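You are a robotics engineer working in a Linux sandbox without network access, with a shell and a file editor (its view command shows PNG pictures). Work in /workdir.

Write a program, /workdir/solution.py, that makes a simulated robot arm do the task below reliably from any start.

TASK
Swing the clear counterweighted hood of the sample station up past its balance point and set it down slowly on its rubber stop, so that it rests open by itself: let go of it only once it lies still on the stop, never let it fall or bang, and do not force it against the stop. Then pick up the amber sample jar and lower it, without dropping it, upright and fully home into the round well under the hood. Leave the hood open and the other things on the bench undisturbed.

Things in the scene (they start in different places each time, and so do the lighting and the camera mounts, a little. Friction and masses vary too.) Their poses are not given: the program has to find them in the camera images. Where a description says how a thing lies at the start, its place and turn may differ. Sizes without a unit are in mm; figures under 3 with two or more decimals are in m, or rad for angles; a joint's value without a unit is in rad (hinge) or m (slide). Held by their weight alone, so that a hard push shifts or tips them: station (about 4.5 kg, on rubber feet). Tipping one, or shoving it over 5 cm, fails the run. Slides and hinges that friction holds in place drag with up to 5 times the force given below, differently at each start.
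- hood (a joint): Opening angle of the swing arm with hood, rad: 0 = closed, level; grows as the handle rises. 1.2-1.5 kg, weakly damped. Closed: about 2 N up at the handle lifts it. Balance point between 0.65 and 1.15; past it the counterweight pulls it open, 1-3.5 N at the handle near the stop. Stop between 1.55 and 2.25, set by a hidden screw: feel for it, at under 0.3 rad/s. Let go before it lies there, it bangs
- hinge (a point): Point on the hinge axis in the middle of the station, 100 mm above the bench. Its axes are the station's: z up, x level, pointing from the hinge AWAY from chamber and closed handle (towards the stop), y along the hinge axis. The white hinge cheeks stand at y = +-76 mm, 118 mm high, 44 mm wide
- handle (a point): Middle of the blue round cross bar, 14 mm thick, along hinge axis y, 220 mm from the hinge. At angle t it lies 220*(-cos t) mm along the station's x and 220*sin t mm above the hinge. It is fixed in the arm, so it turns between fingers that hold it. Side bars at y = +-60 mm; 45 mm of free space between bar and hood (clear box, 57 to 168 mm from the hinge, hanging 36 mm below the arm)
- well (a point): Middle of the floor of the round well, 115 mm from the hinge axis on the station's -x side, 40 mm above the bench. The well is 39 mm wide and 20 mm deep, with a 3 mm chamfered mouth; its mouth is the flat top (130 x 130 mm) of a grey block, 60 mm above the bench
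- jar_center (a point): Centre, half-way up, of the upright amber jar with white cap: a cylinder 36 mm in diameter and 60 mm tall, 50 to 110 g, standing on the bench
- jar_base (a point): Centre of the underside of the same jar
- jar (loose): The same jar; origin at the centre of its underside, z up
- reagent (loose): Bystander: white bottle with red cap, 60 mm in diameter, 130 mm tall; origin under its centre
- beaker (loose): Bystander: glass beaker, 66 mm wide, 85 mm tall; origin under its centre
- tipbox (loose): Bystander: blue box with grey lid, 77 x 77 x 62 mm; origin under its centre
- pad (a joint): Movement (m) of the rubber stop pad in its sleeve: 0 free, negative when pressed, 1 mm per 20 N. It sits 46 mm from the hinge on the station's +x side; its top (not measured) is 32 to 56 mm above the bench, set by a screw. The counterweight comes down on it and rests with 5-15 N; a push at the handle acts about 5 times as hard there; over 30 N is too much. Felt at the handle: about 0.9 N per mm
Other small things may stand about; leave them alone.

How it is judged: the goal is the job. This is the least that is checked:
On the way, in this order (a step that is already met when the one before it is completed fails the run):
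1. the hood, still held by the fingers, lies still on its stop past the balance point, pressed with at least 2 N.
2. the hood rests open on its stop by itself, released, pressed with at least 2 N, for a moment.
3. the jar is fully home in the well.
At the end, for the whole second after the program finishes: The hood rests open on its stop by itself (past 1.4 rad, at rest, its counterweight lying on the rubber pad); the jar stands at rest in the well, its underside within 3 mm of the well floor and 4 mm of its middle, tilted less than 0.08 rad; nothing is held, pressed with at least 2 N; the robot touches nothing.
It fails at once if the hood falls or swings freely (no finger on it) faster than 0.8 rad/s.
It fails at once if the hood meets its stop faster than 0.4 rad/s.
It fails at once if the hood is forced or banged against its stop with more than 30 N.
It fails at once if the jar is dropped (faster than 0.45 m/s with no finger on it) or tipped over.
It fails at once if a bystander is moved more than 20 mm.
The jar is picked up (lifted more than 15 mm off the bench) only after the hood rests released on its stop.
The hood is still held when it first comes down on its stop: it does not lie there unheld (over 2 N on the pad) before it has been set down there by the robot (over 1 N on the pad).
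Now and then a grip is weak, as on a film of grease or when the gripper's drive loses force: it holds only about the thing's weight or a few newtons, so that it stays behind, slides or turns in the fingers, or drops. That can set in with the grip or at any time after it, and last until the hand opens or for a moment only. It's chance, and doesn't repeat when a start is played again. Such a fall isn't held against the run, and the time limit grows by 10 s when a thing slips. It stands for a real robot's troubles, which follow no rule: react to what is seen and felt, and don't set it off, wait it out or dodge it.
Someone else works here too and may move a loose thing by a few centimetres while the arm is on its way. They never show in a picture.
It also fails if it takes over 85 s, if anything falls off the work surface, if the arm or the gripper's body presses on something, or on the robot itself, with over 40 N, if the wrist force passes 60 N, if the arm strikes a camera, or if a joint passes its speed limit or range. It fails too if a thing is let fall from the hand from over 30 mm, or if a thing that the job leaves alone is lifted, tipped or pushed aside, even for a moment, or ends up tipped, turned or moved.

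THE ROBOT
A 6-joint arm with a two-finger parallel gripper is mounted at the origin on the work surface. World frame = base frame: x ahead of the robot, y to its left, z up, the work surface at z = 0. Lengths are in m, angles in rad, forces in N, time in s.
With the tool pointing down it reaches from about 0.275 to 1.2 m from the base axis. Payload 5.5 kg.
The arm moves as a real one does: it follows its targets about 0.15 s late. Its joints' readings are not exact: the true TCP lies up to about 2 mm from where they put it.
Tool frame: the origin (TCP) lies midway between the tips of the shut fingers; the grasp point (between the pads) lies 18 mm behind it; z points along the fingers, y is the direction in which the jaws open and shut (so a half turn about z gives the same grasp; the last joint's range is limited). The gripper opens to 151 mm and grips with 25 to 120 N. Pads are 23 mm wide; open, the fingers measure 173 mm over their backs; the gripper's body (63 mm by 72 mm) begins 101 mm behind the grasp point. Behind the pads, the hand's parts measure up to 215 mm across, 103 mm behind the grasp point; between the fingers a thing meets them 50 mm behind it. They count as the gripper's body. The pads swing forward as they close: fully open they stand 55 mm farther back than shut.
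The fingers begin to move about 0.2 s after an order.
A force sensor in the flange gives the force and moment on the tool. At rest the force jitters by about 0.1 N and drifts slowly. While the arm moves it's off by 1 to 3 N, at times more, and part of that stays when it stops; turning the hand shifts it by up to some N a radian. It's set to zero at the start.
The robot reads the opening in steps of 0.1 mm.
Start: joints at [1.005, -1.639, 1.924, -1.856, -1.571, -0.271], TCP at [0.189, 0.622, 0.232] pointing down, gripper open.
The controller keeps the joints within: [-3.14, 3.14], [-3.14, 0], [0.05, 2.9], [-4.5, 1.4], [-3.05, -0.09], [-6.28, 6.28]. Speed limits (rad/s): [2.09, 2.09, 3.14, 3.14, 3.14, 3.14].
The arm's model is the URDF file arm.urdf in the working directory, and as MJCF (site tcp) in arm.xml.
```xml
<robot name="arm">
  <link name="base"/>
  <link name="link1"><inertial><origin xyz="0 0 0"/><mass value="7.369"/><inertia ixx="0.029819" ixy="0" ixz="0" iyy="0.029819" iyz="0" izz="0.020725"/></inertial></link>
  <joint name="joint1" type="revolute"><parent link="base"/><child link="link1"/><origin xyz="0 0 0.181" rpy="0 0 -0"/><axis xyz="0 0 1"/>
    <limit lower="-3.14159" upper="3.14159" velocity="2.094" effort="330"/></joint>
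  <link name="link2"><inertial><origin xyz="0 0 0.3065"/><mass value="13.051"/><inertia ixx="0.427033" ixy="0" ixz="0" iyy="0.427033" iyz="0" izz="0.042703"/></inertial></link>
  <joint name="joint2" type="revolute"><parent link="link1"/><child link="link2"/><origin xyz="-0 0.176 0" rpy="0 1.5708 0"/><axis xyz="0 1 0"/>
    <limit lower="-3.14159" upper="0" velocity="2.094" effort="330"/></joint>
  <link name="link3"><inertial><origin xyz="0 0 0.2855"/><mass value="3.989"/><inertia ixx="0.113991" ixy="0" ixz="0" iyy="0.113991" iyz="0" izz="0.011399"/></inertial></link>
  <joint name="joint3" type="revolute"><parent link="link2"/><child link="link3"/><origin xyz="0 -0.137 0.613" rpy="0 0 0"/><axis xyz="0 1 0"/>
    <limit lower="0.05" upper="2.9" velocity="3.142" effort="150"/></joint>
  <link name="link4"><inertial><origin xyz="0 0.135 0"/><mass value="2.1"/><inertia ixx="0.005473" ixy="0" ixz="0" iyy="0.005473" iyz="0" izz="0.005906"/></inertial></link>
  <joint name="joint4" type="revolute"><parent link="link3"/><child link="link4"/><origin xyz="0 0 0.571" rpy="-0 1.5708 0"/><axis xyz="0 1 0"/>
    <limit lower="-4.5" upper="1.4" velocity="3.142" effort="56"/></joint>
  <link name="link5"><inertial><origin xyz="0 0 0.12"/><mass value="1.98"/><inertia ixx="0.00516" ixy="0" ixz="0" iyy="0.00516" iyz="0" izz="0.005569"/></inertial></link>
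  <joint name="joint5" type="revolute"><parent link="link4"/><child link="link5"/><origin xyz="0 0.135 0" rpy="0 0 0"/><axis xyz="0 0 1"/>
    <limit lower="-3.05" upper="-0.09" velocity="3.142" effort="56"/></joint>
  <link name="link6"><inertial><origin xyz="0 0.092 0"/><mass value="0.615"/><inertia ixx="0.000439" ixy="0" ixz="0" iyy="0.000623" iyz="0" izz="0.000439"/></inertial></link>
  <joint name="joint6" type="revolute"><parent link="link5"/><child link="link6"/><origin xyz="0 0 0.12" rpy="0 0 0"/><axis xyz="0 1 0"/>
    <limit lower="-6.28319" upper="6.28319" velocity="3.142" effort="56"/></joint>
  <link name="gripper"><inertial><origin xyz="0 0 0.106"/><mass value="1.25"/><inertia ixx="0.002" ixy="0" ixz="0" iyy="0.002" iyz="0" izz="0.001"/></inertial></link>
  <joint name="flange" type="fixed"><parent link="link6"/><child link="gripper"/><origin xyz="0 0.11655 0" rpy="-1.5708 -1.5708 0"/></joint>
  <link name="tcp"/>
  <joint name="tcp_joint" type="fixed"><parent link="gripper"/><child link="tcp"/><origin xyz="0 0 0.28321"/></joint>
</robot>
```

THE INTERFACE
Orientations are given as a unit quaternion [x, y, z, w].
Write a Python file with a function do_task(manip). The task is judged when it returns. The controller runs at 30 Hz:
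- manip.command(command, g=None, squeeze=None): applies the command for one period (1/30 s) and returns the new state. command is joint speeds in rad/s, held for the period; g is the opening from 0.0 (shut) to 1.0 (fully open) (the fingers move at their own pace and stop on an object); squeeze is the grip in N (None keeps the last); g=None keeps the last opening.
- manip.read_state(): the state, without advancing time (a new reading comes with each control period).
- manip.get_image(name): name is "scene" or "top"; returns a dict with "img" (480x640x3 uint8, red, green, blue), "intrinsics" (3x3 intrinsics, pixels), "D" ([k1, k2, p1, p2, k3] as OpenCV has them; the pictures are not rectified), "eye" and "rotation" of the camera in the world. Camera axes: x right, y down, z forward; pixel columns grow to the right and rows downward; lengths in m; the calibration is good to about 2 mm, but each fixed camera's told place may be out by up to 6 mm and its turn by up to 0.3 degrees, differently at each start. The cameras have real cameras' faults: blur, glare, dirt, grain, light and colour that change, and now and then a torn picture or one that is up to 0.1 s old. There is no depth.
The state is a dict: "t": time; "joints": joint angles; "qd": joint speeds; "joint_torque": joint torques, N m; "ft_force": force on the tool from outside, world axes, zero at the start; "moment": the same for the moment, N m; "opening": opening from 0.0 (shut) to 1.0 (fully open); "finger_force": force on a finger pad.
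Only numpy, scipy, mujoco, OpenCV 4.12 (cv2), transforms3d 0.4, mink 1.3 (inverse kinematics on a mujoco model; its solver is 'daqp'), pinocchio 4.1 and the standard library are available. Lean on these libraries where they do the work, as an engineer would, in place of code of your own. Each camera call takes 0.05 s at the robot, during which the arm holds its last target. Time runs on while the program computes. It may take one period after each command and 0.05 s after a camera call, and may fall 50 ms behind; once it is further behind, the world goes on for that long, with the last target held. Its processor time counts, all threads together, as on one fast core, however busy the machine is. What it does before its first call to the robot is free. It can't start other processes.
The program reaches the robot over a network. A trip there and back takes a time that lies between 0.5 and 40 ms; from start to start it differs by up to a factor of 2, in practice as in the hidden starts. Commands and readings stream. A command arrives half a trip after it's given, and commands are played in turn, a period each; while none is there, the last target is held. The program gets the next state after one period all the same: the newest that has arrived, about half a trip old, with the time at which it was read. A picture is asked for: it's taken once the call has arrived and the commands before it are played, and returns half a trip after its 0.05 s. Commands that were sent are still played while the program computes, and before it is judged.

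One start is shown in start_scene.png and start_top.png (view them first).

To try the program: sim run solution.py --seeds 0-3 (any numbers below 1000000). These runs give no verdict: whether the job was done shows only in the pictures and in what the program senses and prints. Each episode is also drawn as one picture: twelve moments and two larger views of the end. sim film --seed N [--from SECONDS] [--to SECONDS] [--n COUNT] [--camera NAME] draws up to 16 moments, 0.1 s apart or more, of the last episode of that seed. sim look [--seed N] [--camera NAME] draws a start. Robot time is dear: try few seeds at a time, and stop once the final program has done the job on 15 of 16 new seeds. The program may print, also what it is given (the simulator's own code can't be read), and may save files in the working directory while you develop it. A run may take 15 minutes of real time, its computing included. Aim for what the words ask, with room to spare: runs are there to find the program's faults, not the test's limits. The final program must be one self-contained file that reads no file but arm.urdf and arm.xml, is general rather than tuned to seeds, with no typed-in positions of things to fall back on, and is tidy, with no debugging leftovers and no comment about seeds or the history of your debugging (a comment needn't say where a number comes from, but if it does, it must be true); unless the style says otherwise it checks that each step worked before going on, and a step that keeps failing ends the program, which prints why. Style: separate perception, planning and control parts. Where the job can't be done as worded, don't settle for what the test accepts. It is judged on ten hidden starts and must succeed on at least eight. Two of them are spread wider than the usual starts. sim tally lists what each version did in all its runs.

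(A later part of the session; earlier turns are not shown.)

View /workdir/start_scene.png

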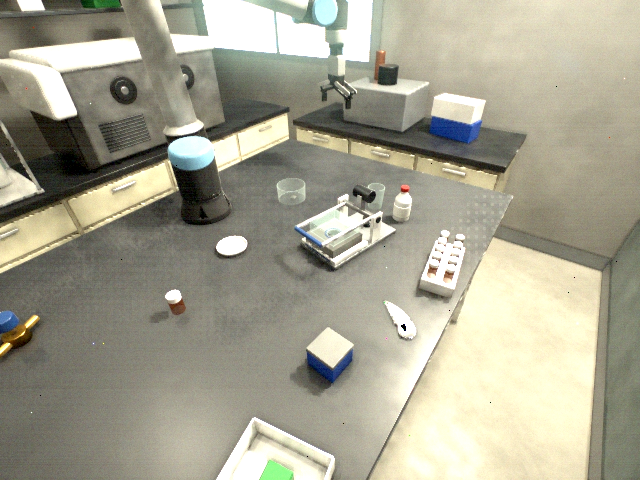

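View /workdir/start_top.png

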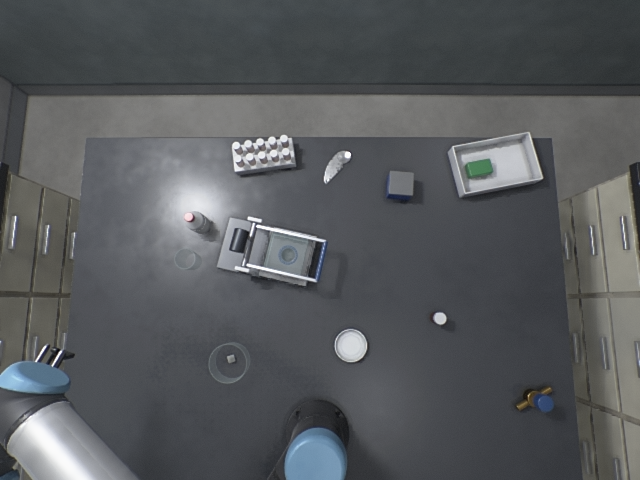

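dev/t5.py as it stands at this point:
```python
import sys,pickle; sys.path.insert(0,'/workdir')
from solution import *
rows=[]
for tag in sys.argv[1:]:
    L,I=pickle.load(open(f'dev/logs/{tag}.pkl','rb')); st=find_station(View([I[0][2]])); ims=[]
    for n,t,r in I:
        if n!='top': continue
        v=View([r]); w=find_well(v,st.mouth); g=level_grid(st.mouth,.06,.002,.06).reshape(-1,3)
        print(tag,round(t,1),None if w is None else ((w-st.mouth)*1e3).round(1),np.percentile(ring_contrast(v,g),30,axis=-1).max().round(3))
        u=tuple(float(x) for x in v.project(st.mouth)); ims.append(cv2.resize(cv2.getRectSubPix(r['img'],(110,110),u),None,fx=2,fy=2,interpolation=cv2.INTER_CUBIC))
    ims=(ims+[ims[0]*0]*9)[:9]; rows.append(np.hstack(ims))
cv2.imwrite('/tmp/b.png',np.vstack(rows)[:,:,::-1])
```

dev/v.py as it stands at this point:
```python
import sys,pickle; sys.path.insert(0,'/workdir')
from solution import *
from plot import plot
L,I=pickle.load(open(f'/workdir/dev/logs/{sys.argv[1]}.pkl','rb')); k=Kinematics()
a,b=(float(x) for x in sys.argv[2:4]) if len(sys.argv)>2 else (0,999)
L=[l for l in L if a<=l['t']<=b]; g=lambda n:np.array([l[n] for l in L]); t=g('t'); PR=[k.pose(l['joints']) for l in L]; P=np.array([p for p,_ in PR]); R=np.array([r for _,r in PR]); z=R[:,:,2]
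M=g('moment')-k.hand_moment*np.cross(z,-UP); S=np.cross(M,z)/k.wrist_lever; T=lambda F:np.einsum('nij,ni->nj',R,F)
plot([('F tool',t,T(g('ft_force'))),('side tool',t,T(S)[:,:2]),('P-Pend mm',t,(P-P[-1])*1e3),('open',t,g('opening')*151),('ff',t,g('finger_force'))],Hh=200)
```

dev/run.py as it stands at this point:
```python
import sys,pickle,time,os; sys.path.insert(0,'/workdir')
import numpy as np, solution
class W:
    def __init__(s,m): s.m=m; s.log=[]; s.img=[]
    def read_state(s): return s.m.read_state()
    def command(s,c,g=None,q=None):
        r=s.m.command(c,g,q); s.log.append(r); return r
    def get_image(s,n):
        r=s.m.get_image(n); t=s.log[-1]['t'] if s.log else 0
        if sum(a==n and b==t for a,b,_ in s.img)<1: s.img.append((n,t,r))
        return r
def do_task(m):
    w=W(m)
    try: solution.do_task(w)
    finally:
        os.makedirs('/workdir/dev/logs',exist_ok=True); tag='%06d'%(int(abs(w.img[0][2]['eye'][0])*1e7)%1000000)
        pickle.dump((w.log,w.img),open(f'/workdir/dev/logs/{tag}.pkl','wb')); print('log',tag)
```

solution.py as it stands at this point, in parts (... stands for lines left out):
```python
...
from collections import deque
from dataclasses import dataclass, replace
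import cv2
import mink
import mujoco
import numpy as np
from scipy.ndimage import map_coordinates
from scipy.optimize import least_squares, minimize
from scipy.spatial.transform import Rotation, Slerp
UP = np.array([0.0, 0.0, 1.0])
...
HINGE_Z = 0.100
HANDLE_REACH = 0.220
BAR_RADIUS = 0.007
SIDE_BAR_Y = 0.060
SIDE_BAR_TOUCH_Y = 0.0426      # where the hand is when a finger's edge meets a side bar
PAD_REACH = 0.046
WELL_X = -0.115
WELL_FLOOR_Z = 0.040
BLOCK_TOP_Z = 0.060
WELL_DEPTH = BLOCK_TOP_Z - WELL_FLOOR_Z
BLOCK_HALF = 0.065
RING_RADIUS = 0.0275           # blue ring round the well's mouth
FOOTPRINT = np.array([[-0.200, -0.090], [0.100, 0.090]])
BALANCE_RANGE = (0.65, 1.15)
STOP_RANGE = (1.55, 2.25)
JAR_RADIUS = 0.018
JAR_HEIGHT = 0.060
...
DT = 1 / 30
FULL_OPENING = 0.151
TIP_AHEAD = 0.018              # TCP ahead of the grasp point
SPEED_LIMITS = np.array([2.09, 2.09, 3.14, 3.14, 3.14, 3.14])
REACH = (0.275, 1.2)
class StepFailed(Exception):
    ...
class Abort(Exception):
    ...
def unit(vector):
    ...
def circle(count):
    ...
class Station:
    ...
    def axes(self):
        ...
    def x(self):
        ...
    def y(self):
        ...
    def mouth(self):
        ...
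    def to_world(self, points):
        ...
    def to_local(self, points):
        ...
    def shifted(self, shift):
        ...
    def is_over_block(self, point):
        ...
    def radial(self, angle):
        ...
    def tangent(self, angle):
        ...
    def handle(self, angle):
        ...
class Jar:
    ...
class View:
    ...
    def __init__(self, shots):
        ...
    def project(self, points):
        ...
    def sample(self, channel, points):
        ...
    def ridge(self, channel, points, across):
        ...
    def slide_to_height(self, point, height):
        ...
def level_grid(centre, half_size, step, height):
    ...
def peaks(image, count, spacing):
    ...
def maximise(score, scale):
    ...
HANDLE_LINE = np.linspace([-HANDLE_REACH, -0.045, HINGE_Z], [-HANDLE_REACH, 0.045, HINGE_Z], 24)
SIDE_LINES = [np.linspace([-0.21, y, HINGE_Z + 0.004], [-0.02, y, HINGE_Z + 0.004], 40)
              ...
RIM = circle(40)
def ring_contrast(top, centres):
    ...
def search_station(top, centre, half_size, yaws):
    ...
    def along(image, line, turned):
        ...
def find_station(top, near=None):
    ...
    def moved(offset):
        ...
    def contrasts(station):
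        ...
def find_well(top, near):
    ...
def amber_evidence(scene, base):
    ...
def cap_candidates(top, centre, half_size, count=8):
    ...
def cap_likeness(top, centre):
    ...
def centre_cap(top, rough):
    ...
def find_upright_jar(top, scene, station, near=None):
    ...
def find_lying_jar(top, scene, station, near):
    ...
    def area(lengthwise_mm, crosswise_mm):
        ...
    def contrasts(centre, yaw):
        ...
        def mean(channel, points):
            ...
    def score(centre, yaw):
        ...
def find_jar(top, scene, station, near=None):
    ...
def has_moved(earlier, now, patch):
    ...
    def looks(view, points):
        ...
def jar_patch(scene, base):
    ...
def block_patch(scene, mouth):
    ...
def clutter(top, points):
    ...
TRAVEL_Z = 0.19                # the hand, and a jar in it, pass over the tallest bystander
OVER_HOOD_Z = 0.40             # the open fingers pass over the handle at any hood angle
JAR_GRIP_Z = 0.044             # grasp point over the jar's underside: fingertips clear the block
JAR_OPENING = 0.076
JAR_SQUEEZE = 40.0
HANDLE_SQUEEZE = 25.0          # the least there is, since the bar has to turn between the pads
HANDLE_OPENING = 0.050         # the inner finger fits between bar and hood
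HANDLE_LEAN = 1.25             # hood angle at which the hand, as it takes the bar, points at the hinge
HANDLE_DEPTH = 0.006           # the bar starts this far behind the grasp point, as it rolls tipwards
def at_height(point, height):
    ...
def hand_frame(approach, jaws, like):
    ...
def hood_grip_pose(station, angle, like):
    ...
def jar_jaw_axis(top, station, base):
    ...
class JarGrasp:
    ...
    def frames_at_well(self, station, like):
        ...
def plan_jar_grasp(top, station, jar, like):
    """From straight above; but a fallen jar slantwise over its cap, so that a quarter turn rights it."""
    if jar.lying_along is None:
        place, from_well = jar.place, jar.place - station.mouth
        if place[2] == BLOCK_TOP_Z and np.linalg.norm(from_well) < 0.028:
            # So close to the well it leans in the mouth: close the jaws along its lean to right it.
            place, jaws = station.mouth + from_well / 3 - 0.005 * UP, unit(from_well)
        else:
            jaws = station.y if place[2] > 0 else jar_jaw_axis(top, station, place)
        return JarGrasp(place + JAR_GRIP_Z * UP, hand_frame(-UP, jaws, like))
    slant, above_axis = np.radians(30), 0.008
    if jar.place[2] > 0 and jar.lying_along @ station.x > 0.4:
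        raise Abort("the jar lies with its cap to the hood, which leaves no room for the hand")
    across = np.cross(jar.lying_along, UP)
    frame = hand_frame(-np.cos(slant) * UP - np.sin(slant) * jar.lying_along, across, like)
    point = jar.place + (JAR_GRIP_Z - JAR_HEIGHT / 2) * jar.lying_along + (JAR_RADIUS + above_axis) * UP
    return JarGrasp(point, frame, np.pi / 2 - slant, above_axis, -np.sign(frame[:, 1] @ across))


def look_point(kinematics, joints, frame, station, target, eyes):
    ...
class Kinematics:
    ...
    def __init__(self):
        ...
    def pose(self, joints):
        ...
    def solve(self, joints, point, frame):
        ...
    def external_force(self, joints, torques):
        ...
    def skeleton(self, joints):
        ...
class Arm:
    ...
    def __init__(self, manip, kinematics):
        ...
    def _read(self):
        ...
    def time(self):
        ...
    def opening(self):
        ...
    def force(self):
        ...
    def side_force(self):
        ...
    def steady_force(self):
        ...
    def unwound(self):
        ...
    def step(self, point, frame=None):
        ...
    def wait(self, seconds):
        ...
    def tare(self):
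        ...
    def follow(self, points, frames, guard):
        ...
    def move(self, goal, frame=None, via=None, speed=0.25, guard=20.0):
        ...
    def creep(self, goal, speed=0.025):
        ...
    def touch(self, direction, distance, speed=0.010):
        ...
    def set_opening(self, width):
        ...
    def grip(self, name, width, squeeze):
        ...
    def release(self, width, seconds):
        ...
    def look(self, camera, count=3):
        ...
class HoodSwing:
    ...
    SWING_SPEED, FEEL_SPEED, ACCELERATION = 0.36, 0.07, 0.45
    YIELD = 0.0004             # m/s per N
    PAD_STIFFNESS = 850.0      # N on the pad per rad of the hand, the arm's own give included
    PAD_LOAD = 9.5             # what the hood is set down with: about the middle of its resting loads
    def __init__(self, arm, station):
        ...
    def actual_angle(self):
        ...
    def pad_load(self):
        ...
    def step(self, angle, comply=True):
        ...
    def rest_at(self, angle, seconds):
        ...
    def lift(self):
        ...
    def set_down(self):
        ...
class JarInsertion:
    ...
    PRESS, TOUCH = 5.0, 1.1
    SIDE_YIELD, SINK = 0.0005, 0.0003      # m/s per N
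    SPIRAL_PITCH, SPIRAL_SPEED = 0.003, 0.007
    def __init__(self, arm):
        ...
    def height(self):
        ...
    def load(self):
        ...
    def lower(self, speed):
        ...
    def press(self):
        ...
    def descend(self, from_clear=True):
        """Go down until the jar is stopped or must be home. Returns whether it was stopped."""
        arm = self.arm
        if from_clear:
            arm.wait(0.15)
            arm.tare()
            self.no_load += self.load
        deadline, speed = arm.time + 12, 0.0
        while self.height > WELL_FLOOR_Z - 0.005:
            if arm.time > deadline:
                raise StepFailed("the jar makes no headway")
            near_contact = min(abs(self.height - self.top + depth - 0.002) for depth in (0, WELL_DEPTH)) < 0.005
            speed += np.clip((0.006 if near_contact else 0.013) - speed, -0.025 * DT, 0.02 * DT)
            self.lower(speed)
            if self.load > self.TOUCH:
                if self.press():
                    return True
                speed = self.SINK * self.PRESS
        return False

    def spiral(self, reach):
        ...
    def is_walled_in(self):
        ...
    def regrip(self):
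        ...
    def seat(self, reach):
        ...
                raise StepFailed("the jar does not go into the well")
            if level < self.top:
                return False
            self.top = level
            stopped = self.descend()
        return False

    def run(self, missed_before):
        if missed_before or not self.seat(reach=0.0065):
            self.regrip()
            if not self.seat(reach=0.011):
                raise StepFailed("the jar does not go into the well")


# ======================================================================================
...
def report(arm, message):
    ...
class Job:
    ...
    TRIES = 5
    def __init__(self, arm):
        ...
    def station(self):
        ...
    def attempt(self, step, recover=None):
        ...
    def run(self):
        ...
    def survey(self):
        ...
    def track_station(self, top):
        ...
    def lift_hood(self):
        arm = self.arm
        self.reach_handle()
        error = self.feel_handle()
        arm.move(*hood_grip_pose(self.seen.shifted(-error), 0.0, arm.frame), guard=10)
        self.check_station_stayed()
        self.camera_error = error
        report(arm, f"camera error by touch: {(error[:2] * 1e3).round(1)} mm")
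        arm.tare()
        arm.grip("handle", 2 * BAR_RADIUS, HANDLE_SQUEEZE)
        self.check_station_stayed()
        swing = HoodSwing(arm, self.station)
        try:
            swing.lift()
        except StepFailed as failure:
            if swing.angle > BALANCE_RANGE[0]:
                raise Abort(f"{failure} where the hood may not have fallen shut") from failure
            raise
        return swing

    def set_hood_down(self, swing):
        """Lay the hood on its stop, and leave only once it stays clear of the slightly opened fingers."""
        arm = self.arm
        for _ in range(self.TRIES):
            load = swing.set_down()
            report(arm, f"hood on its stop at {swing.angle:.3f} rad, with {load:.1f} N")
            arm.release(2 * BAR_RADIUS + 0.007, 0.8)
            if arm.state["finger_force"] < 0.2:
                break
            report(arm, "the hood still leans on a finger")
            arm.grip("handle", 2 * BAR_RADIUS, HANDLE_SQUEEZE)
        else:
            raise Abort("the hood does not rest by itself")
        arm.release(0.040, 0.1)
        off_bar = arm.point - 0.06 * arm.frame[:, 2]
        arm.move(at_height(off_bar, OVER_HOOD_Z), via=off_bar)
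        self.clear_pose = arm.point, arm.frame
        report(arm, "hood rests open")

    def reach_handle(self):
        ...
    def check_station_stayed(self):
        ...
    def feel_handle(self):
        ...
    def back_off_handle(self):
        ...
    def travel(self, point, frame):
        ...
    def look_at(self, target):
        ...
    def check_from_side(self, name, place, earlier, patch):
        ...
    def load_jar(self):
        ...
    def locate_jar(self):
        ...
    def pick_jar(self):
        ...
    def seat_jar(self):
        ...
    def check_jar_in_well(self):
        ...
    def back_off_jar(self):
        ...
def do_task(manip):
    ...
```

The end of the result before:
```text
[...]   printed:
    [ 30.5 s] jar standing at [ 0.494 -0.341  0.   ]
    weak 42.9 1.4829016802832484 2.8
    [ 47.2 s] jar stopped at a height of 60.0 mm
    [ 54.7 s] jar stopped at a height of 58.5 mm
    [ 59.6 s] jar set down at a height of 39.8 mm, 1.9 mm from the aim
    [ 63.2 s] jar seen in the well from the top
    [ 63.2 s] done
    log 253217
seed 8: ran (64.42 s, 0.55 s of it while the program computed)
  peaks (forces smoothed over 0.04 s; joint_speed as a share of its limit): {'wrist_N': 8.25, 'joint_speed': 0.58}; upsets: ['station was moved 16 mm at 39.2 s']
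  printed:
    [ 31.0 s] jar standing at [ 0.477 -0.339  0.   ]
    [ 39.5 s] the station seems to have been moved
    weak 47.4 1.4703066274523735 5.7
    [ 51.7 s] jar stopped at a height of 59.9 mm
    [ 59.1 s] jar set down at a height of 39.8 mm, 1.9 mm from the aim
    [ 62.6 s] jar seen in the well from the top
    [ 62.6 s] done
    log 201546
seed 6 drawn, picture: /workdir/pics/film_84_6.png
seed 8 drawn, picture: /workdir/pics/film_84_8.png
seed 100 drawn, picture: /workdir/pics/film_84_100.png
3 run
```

```bash
cd /workdir; python dev/t5.py 189018; python dev/v.py 189018 13 31
cat > dev/e7.py <<'E'
import sys; sys.path.insert(0,'/workdir'); sys.path.insert(0,'/workdir/dev')
import numpy as np, solution as S, run
orig=S.JarInsertion.run
S.JarInsertion.run=lambda s,mb: orig(s,True)
do_task=run.do_task
E
cat > dev/e8.py <<'E'
import sys; sys.path.insert(0,'/workdir'); sys.path.insert(0,'/workdir/dev')
import numpy as np, solution as S, run
# leave the jar on the rim once, so that it tips into the mouth
orig=S.JarInsertion.run; first=[1]
def off(s,mb):
    if first:
        first.pop(); s.arm.move(s.arm.point+.006*s.arm.frame[:,0]); s.descend(); return
    orig(s,mb)
S.JarInsertion.run=off
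do_task=run.do_task
E
sim run dev/e7.py --seeds 100 | grep -v "hood\|station at\|touch"; sim run dev/e8.py --seeds 100,207 | grep -v "hood\|station at\|touch"
```

View /tmp/b.png

View /tmp/p.png

```text
189018 0 [-0.4  0.2  0. ] 0.033
189018 4.2 [-0.3  0.   0. ] 0.032
189018 5.6 [-0.2  0.2  0. ] 0.031
189018 7.4 [-0.4  0.2  0. ] 0.031
189018 15.1 [-0.4  0.2  0. ] 0.029
189018 16.2 [ 1.1 -2.5  0. ] 0.033
189018 31.7 [ 1.  -2.4  0. ] 0.068
189018 35.9 [ 0.9 -2.3  0. ] 0.07
189018 58.3 [ 2.6 -1.8  0. ] 0.075
seed 100: ran (64.08 s, 0.6 s of it while the program computed)
  peaks (forces smoothed over 0.04 s; joint_speed as a share of its limit): {'wrist_N': 8.45, 'joint_speed': 0.74}
  printed:
    [ 30.2 s] jar standing at [ 0.481 -0.443  0.   ]
    [ 35.3 s] the jar slipped out of the fingers
    [ 37.8 s] jar standing at [ 0.481 -0.443  0.   ]
    [ 47.0 s] taking the jar afresh
    [ 58.9 s] jar set down at a height of 40.3 mm, 0.2 mm from the aim
    [ 62.3 s] jar seen in the well from the top
    [ 62.3 s] done
    log 153057
seed 100 drawn, picture: /workdir/pics/film_85_100.png
1 run
seed 100: stopped at 85.00 s: out of time (85.0 s, 0.71 s of it while the program computed)
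  peaks (forces smoothed over 0.04 s; joint_speed as a share of its limit): {'wrist_N': 8.3, 'joint_speed': 0.74}
  printed:
    [ 30.1 s] jar standing at [ 0.481 -0.443  0.   ]
    [ 44.0 s] jar set down at a height of 60.4 mm, 6.0 mm from the aim
    [ 47.4 s] the jar is not seen in the well
    [ 48.3 s] jar lying at [ 0.462 -0.084  0.06 ]
    [ 65.1 s] jar stopped at a height of 54.5 mm
    [ 66.7 s] taking the jar afresh
    [ 74.1 s] jar stopped at a height of 60.1 mm
    log 153057
seed 207: stopped at 85.00 s: out of time (85.0 s, 0.62 s of it while the program computed)
  peaks (forces smoothed over 0.04 s; joint_speed as a share of its limit): {'wrist_N': 8.88, 'joint_speed': 0.75}; upsets: ['station was moved 16 mm at 5.3 s']
  printed:
    [  5.7 s] the station has been moved
    [ 34.7 s] jar standing at [ 0.397 -0.255  0.   ]
    [ 48.6 s] jar set down at a height of 60.7 mm, 6.0 mm from the aim
    [ 52.2 s] the jar is not seen in the well
    [ 53.2 s] jar lying at [0.648 0.008 0.06 ]
    [ 70.8 s] jar stopped at a height of 56.6 mm
    [ 72.4 s] taking the jar afresh
    [ 76.4 s] the fingers closed to 32 mm, not on the jar
    [ 79.4 s] jar standing at [0.603 0.027 0.06 ]
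    log 207252
seed 100 drawn, picture: /workdir/pics/film_87_100.png
seed 207 drawn, picture: /workdir/pics/film_87_207.png
2 run
```

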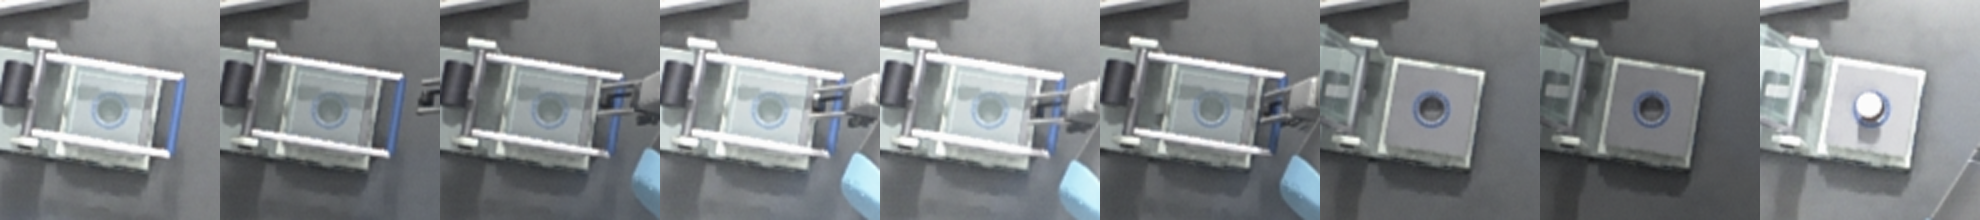

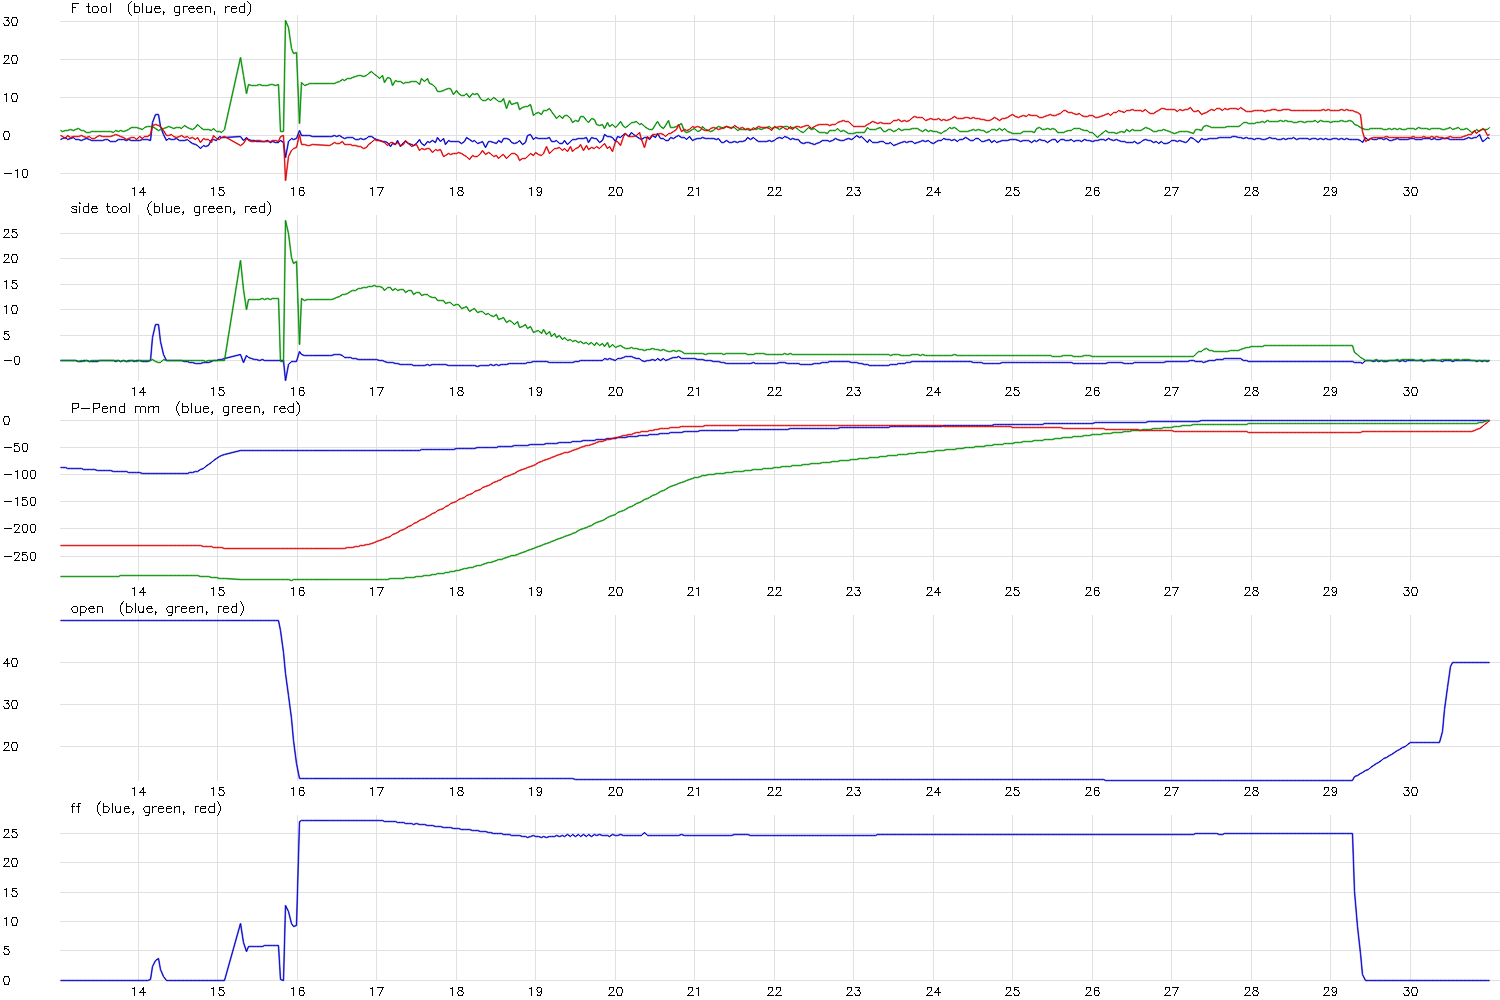

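```bash
cd /workdir; python - <<'E'
s=open('solution.py').read()
def rep(a,b):
    global s
    assert s.count(a)==1,a
    s=s.replace(a,b)
rep('''        self.check_station_stayed()
        self.camera_error = error
''','''        arm.tare()
        self.check_station_stayed()
        if arm.state["finger_force"] > 0.5:
            raise StepFailed("the open fingers are not clear of the handle")
        self.camera_error = error
''')
rep('''mm")
        arm.tare()
        arm.grip("handle"''','''mm")
        arm.grip("handle"''')
open('solution.py','w').write(s)
E
sed -i 's/+.006\*s.arm.frame\[:,0\]/+.0042*s.arm.frame[:,0]/' dev/e8.py
sim run dev/run.py --seeds 205 | grep -v drawn; sim run dev/e8.py --seeds 100 | grep -v "hood\|station at\|touch"
```

```text
seed 205: ran (70.85 s, 0.53 s of it while the program computed)
  peaks (forces smoothed over 0.04 s; joint_speed as a share of its limit): {'wrist_N': 23.82, 'joint_speed': 0.7}; upsets: ['station was moved 21 mm at 15.1 s']
  printed:
    [  0.0 s] station at [0.663 0.157], yaw 1.38
    [ 15.3 s] the station has been moved
    [ 28.4 s] camera error by touch: [2.7 4.6] mm
    [ 42.2 s] hood on its stop at 1.913 rad, with 10.1 N
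    [ 44.7 s] hood rests open
    [ 49.1 s] jar standing at [ 0.362 -0.325  0.   ]
    [ 65.4 s] jar set down at a height of 40.7 mm, 0.3 mm from the aim
    [ 69.1 s] jar seen in the well from the top
    [ 69.1 s] done
    log 189018
1 run
seed 100: stopped at 85.00 s: out of time (85.0 s, 0.64 s of it while the program computed)
  peaks (forces smoothed over 0.04 s; joint_speed as a share of its limit): {'wrist_N': 8.11, 'joint_speed': 0.74}
  printed:
    [ 30.2 s] jar standing at [ 0.481 -0.443  0.   ]
    [ 44.0 s] jar set down at a height of 60.4 mm, 4.2 mm from the aim
    [ 47.4 s] the jar is not seen in the well
    [ 48.4 s] jar lying at [ 0.463 -0.083  0.06 ]
    [ 65.2 s] jar stopped at a height of 51.7 mm
    [ 66.8 s] taking the jar afresh
    [ 71.5 s] the fingers closed to 0 mm, not on the jar
    [ 74.5 s] jar standing at [ 0.43  -0.035  0.06 ]
    log 153057
seed 100 drawn, picture: /workdir/pics/film_89_100.png
1 run
```

```bash
cd /workdir; python - <<'E'
s=open('solution.py').read()
i=s.index("        place, from_well = jar.place"); j=s.index("    slant, above_axis")
s=s[:i]+'''        jaws = station.y if jar.place[2] > 0 else jar_jaw_axis(top, station, jar.place)
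        return JarGrasp(jar.place + JAR_GRIP_Z * UP, hand_frame(-UP, jaws, like))
'''+s[j:]
s=s.replace('''    def run(self, missed_before):
''','''    def run(self, missed_before):
        """Seat the jar; with a fresh grip and a wider search if the first attempt does not."""
''')
open('solution.py','w').write(s)
E
awk 'length>120' solution.py; python -m pyflakes solution.py 2>/dev/null; grep -n -i "seed\|debug" solution.py; md5sum solution.py; sim run solution.py --seeds 300-307 | grep -v -E "station at|hood rests|drawn|printed"
```

```text
59a8548184a7302b1780d0b2c5aa5867  solution.py
seed 300: ran (64.46 s, 0.57 s of it while the program computed)
  peaks (forces smoothed over 0.04 s; joint_speed as a share of its limit): {'wrist_N': 8.02, 'joint_speed': 0.63}; upsets: ['station was moved 15 mm at 14.7 s']
    [ 15.1 s] the station has been moved
    [ 27.6 s] camera error by touch: [-1.1  1.6] mm
    [ 38.6 s] hood on its stop at 1.721 rad, with 12.5 N
    [ 44.4 s] jar standing at [ 0.585 -0.227  0.   ]
    [ 59.1 s] jar set down at a height of 40.6 mm, 0.3 mm from the aim
    [ 62.7 s] jar seen in the well from the top
    [ 62.7 s] done
seed 301: ran (58.78 s, 0.53 s of it while the program computed)
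  peaks (forces smoothed over 0.04 s; joint_speed as a share of its limit): {'wrist_N': 8.33, 'joint_speed': 0.59}; upsets: ['station was moved 23 mm at 6.4 s']
    [  7.4 s] the station has been moved
    [ 19.3 s] camera error by touch: [ 1.3 -4.6] mm
    [ 29.5 s] hood on its stop at 1.664 rad, with 11.6 N
    [ 35.4 s] jar standing at [ 0.465 -0.266  0.   ]
    [ 48.7 s] jar stopped at a height of 60.6 mm
    [ 53.3 s] jar set down at a height of 40.6 mm, 2.9 mm from the aim
    [ 57.0 s] jar seen in the well from the top
    [ 57.0 s] done
seed 302: ran (61.73 s, 0.54 s of it while the program computed)
  peaks (forces smoothed over 0.04 s; joint_speed as a share of its limit): {'wrist_N': 8.91, 'joint_speed': 0.79}; upsets: ['station was moved 35 mm at 5.3 s']
    [  5.3 s] the station has been moved
    [ 17.8 s] camera error by touch: [ 5.1 -2.9] mm
    [ 33.3 s] hood on its stop at 2.037 rad, with 10.6 N
    [ 39.6 s] jar standing at [ 0.502 -0.175  0.   ]
    [ 52.6 s] jar stopped at a height of 60.3 mm
    [ 56.4 s] jar set down at a height of 40.6 mm, 1.2 mm from the aim
    [ 60.0 s] jar seen in the well from the top
    [ 60.0 s] done
seed 303: ran (61.31 s, 0.56 s of it while the program computed)
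  peaks (forces smoothed over 0.04 s; joint_speed as a share of its limit): {'wrist_N': 8.53, 'joint_speed': 0.61}
    [ 15.0 s] camera error by touch: [ 4.2 -1.5] mm
    [ 25.8 s] hood on its stop at 1.707 rad, with 11.0 N
    [ 32.2 s] jar standing at [ 0.48  -0.298  0.   ]
    [ 37.4 s] the jar slipped out of the fingers
    [ 40.1 s] jar standing at [ 0.479 -0.298  0.   ]
    [ 55.8 s] jar set down at a height of 40.7 mm, 0.4 mm from the aim
    [ 59.6 s] jar seen in the well from the top
    [ 59.6 s] done
seed 304: ran (59.66 s, 0.55 s of it while the program computed)
  peaks (forces smoothed over 0.04 s; joint_speed as a share of its limit): {'wrist_N': 8.06, 'joint_speed': 0.61}
    [ 15.4 s] camera error by touch: [1.5 4.6] mm
    [ 30.1 s] hood on its stop at 1.983 rad, with 11.6 N
    [ 37.4 s] jar standing at [ 0.466 -0.433  0.   ]
    [ 54.2 s] jar set down at a height of 40.7 mm, 0.3 mm from the aim
    [ 57.9 s] jar seen in the well from the top
    [ 57.9 s] done
seed 305: ran (62.44 s, 0.56 s of it while the program computed)
  peaks (forces smoothed over 0.04 s; joint_speed as a share of its limit): {'wrist_N': 8.57, 'joint_speed': 0.79}; upsets: ['station was moved 32 mm at 5.5 s']
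    [  6.0 s] the station has been moved
    [ 19.1 s] camera error by touch: [1.9 8.1] mm
    [ 35.2 s] hood on its stop at 2.074 rad, with 10.4 N
    [ 41.6 s] jar standing at [ 0.408 -0.199  0.   ]
    [ 57.0 s] jar set down at a height of 40.8 mm, 0.3 mm from the aim
    [ 60.7 s] jar seen in the well from the top
    [ 60.7 s] done
seed 306: ran (53.02 s, 0.55 s of it while the program computed)
  peaks (forces smoothed over 0.04 s; joint_speed as a share of its limit): {'wrist_N': 8.16, 'joint_speed': 0.48}; upsets: ['station was moved 31 mm at 3.1 s']
    [ 15.3 s] camera error by touch: [2.1 3.2] mm
    [ 25.0 s] hood on its stop at 1.627 rad, with 10.7 N
    [ 31.4 s] jar standing at [ 0.451 -0.356  0.   ]
    [ 47.5 s] jar set down at a height of 40.7 mm, 0.3 mm from the aim
    [ 51.3 s] jar seen in the well from the top
    [ 51.3 s] done
seed 307: ran (59.48 s, 0.53 s of it while the program computed)
  peaks (forces smoothed over 0.04 s; joint_speed as a share of its limit): {'wrist_N': 8.77, 'joint_speed': 0.79}
    [ 16.4 s] camera error by touch: [1.9 9.8] mm
    [ 31.7 s] hood on its stop at 2.025 rad, with 9.5 N
    [ 38.2 s] jar standing at [ 0.368 -0.329  0.   ]
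    [ 54.0 s] jar set down at a height of 40.8 mm, 0.5 mm from the aim
    [ 57.7 s] jar seen in the well from the top
    [ 57.7 s] done
8 run
```

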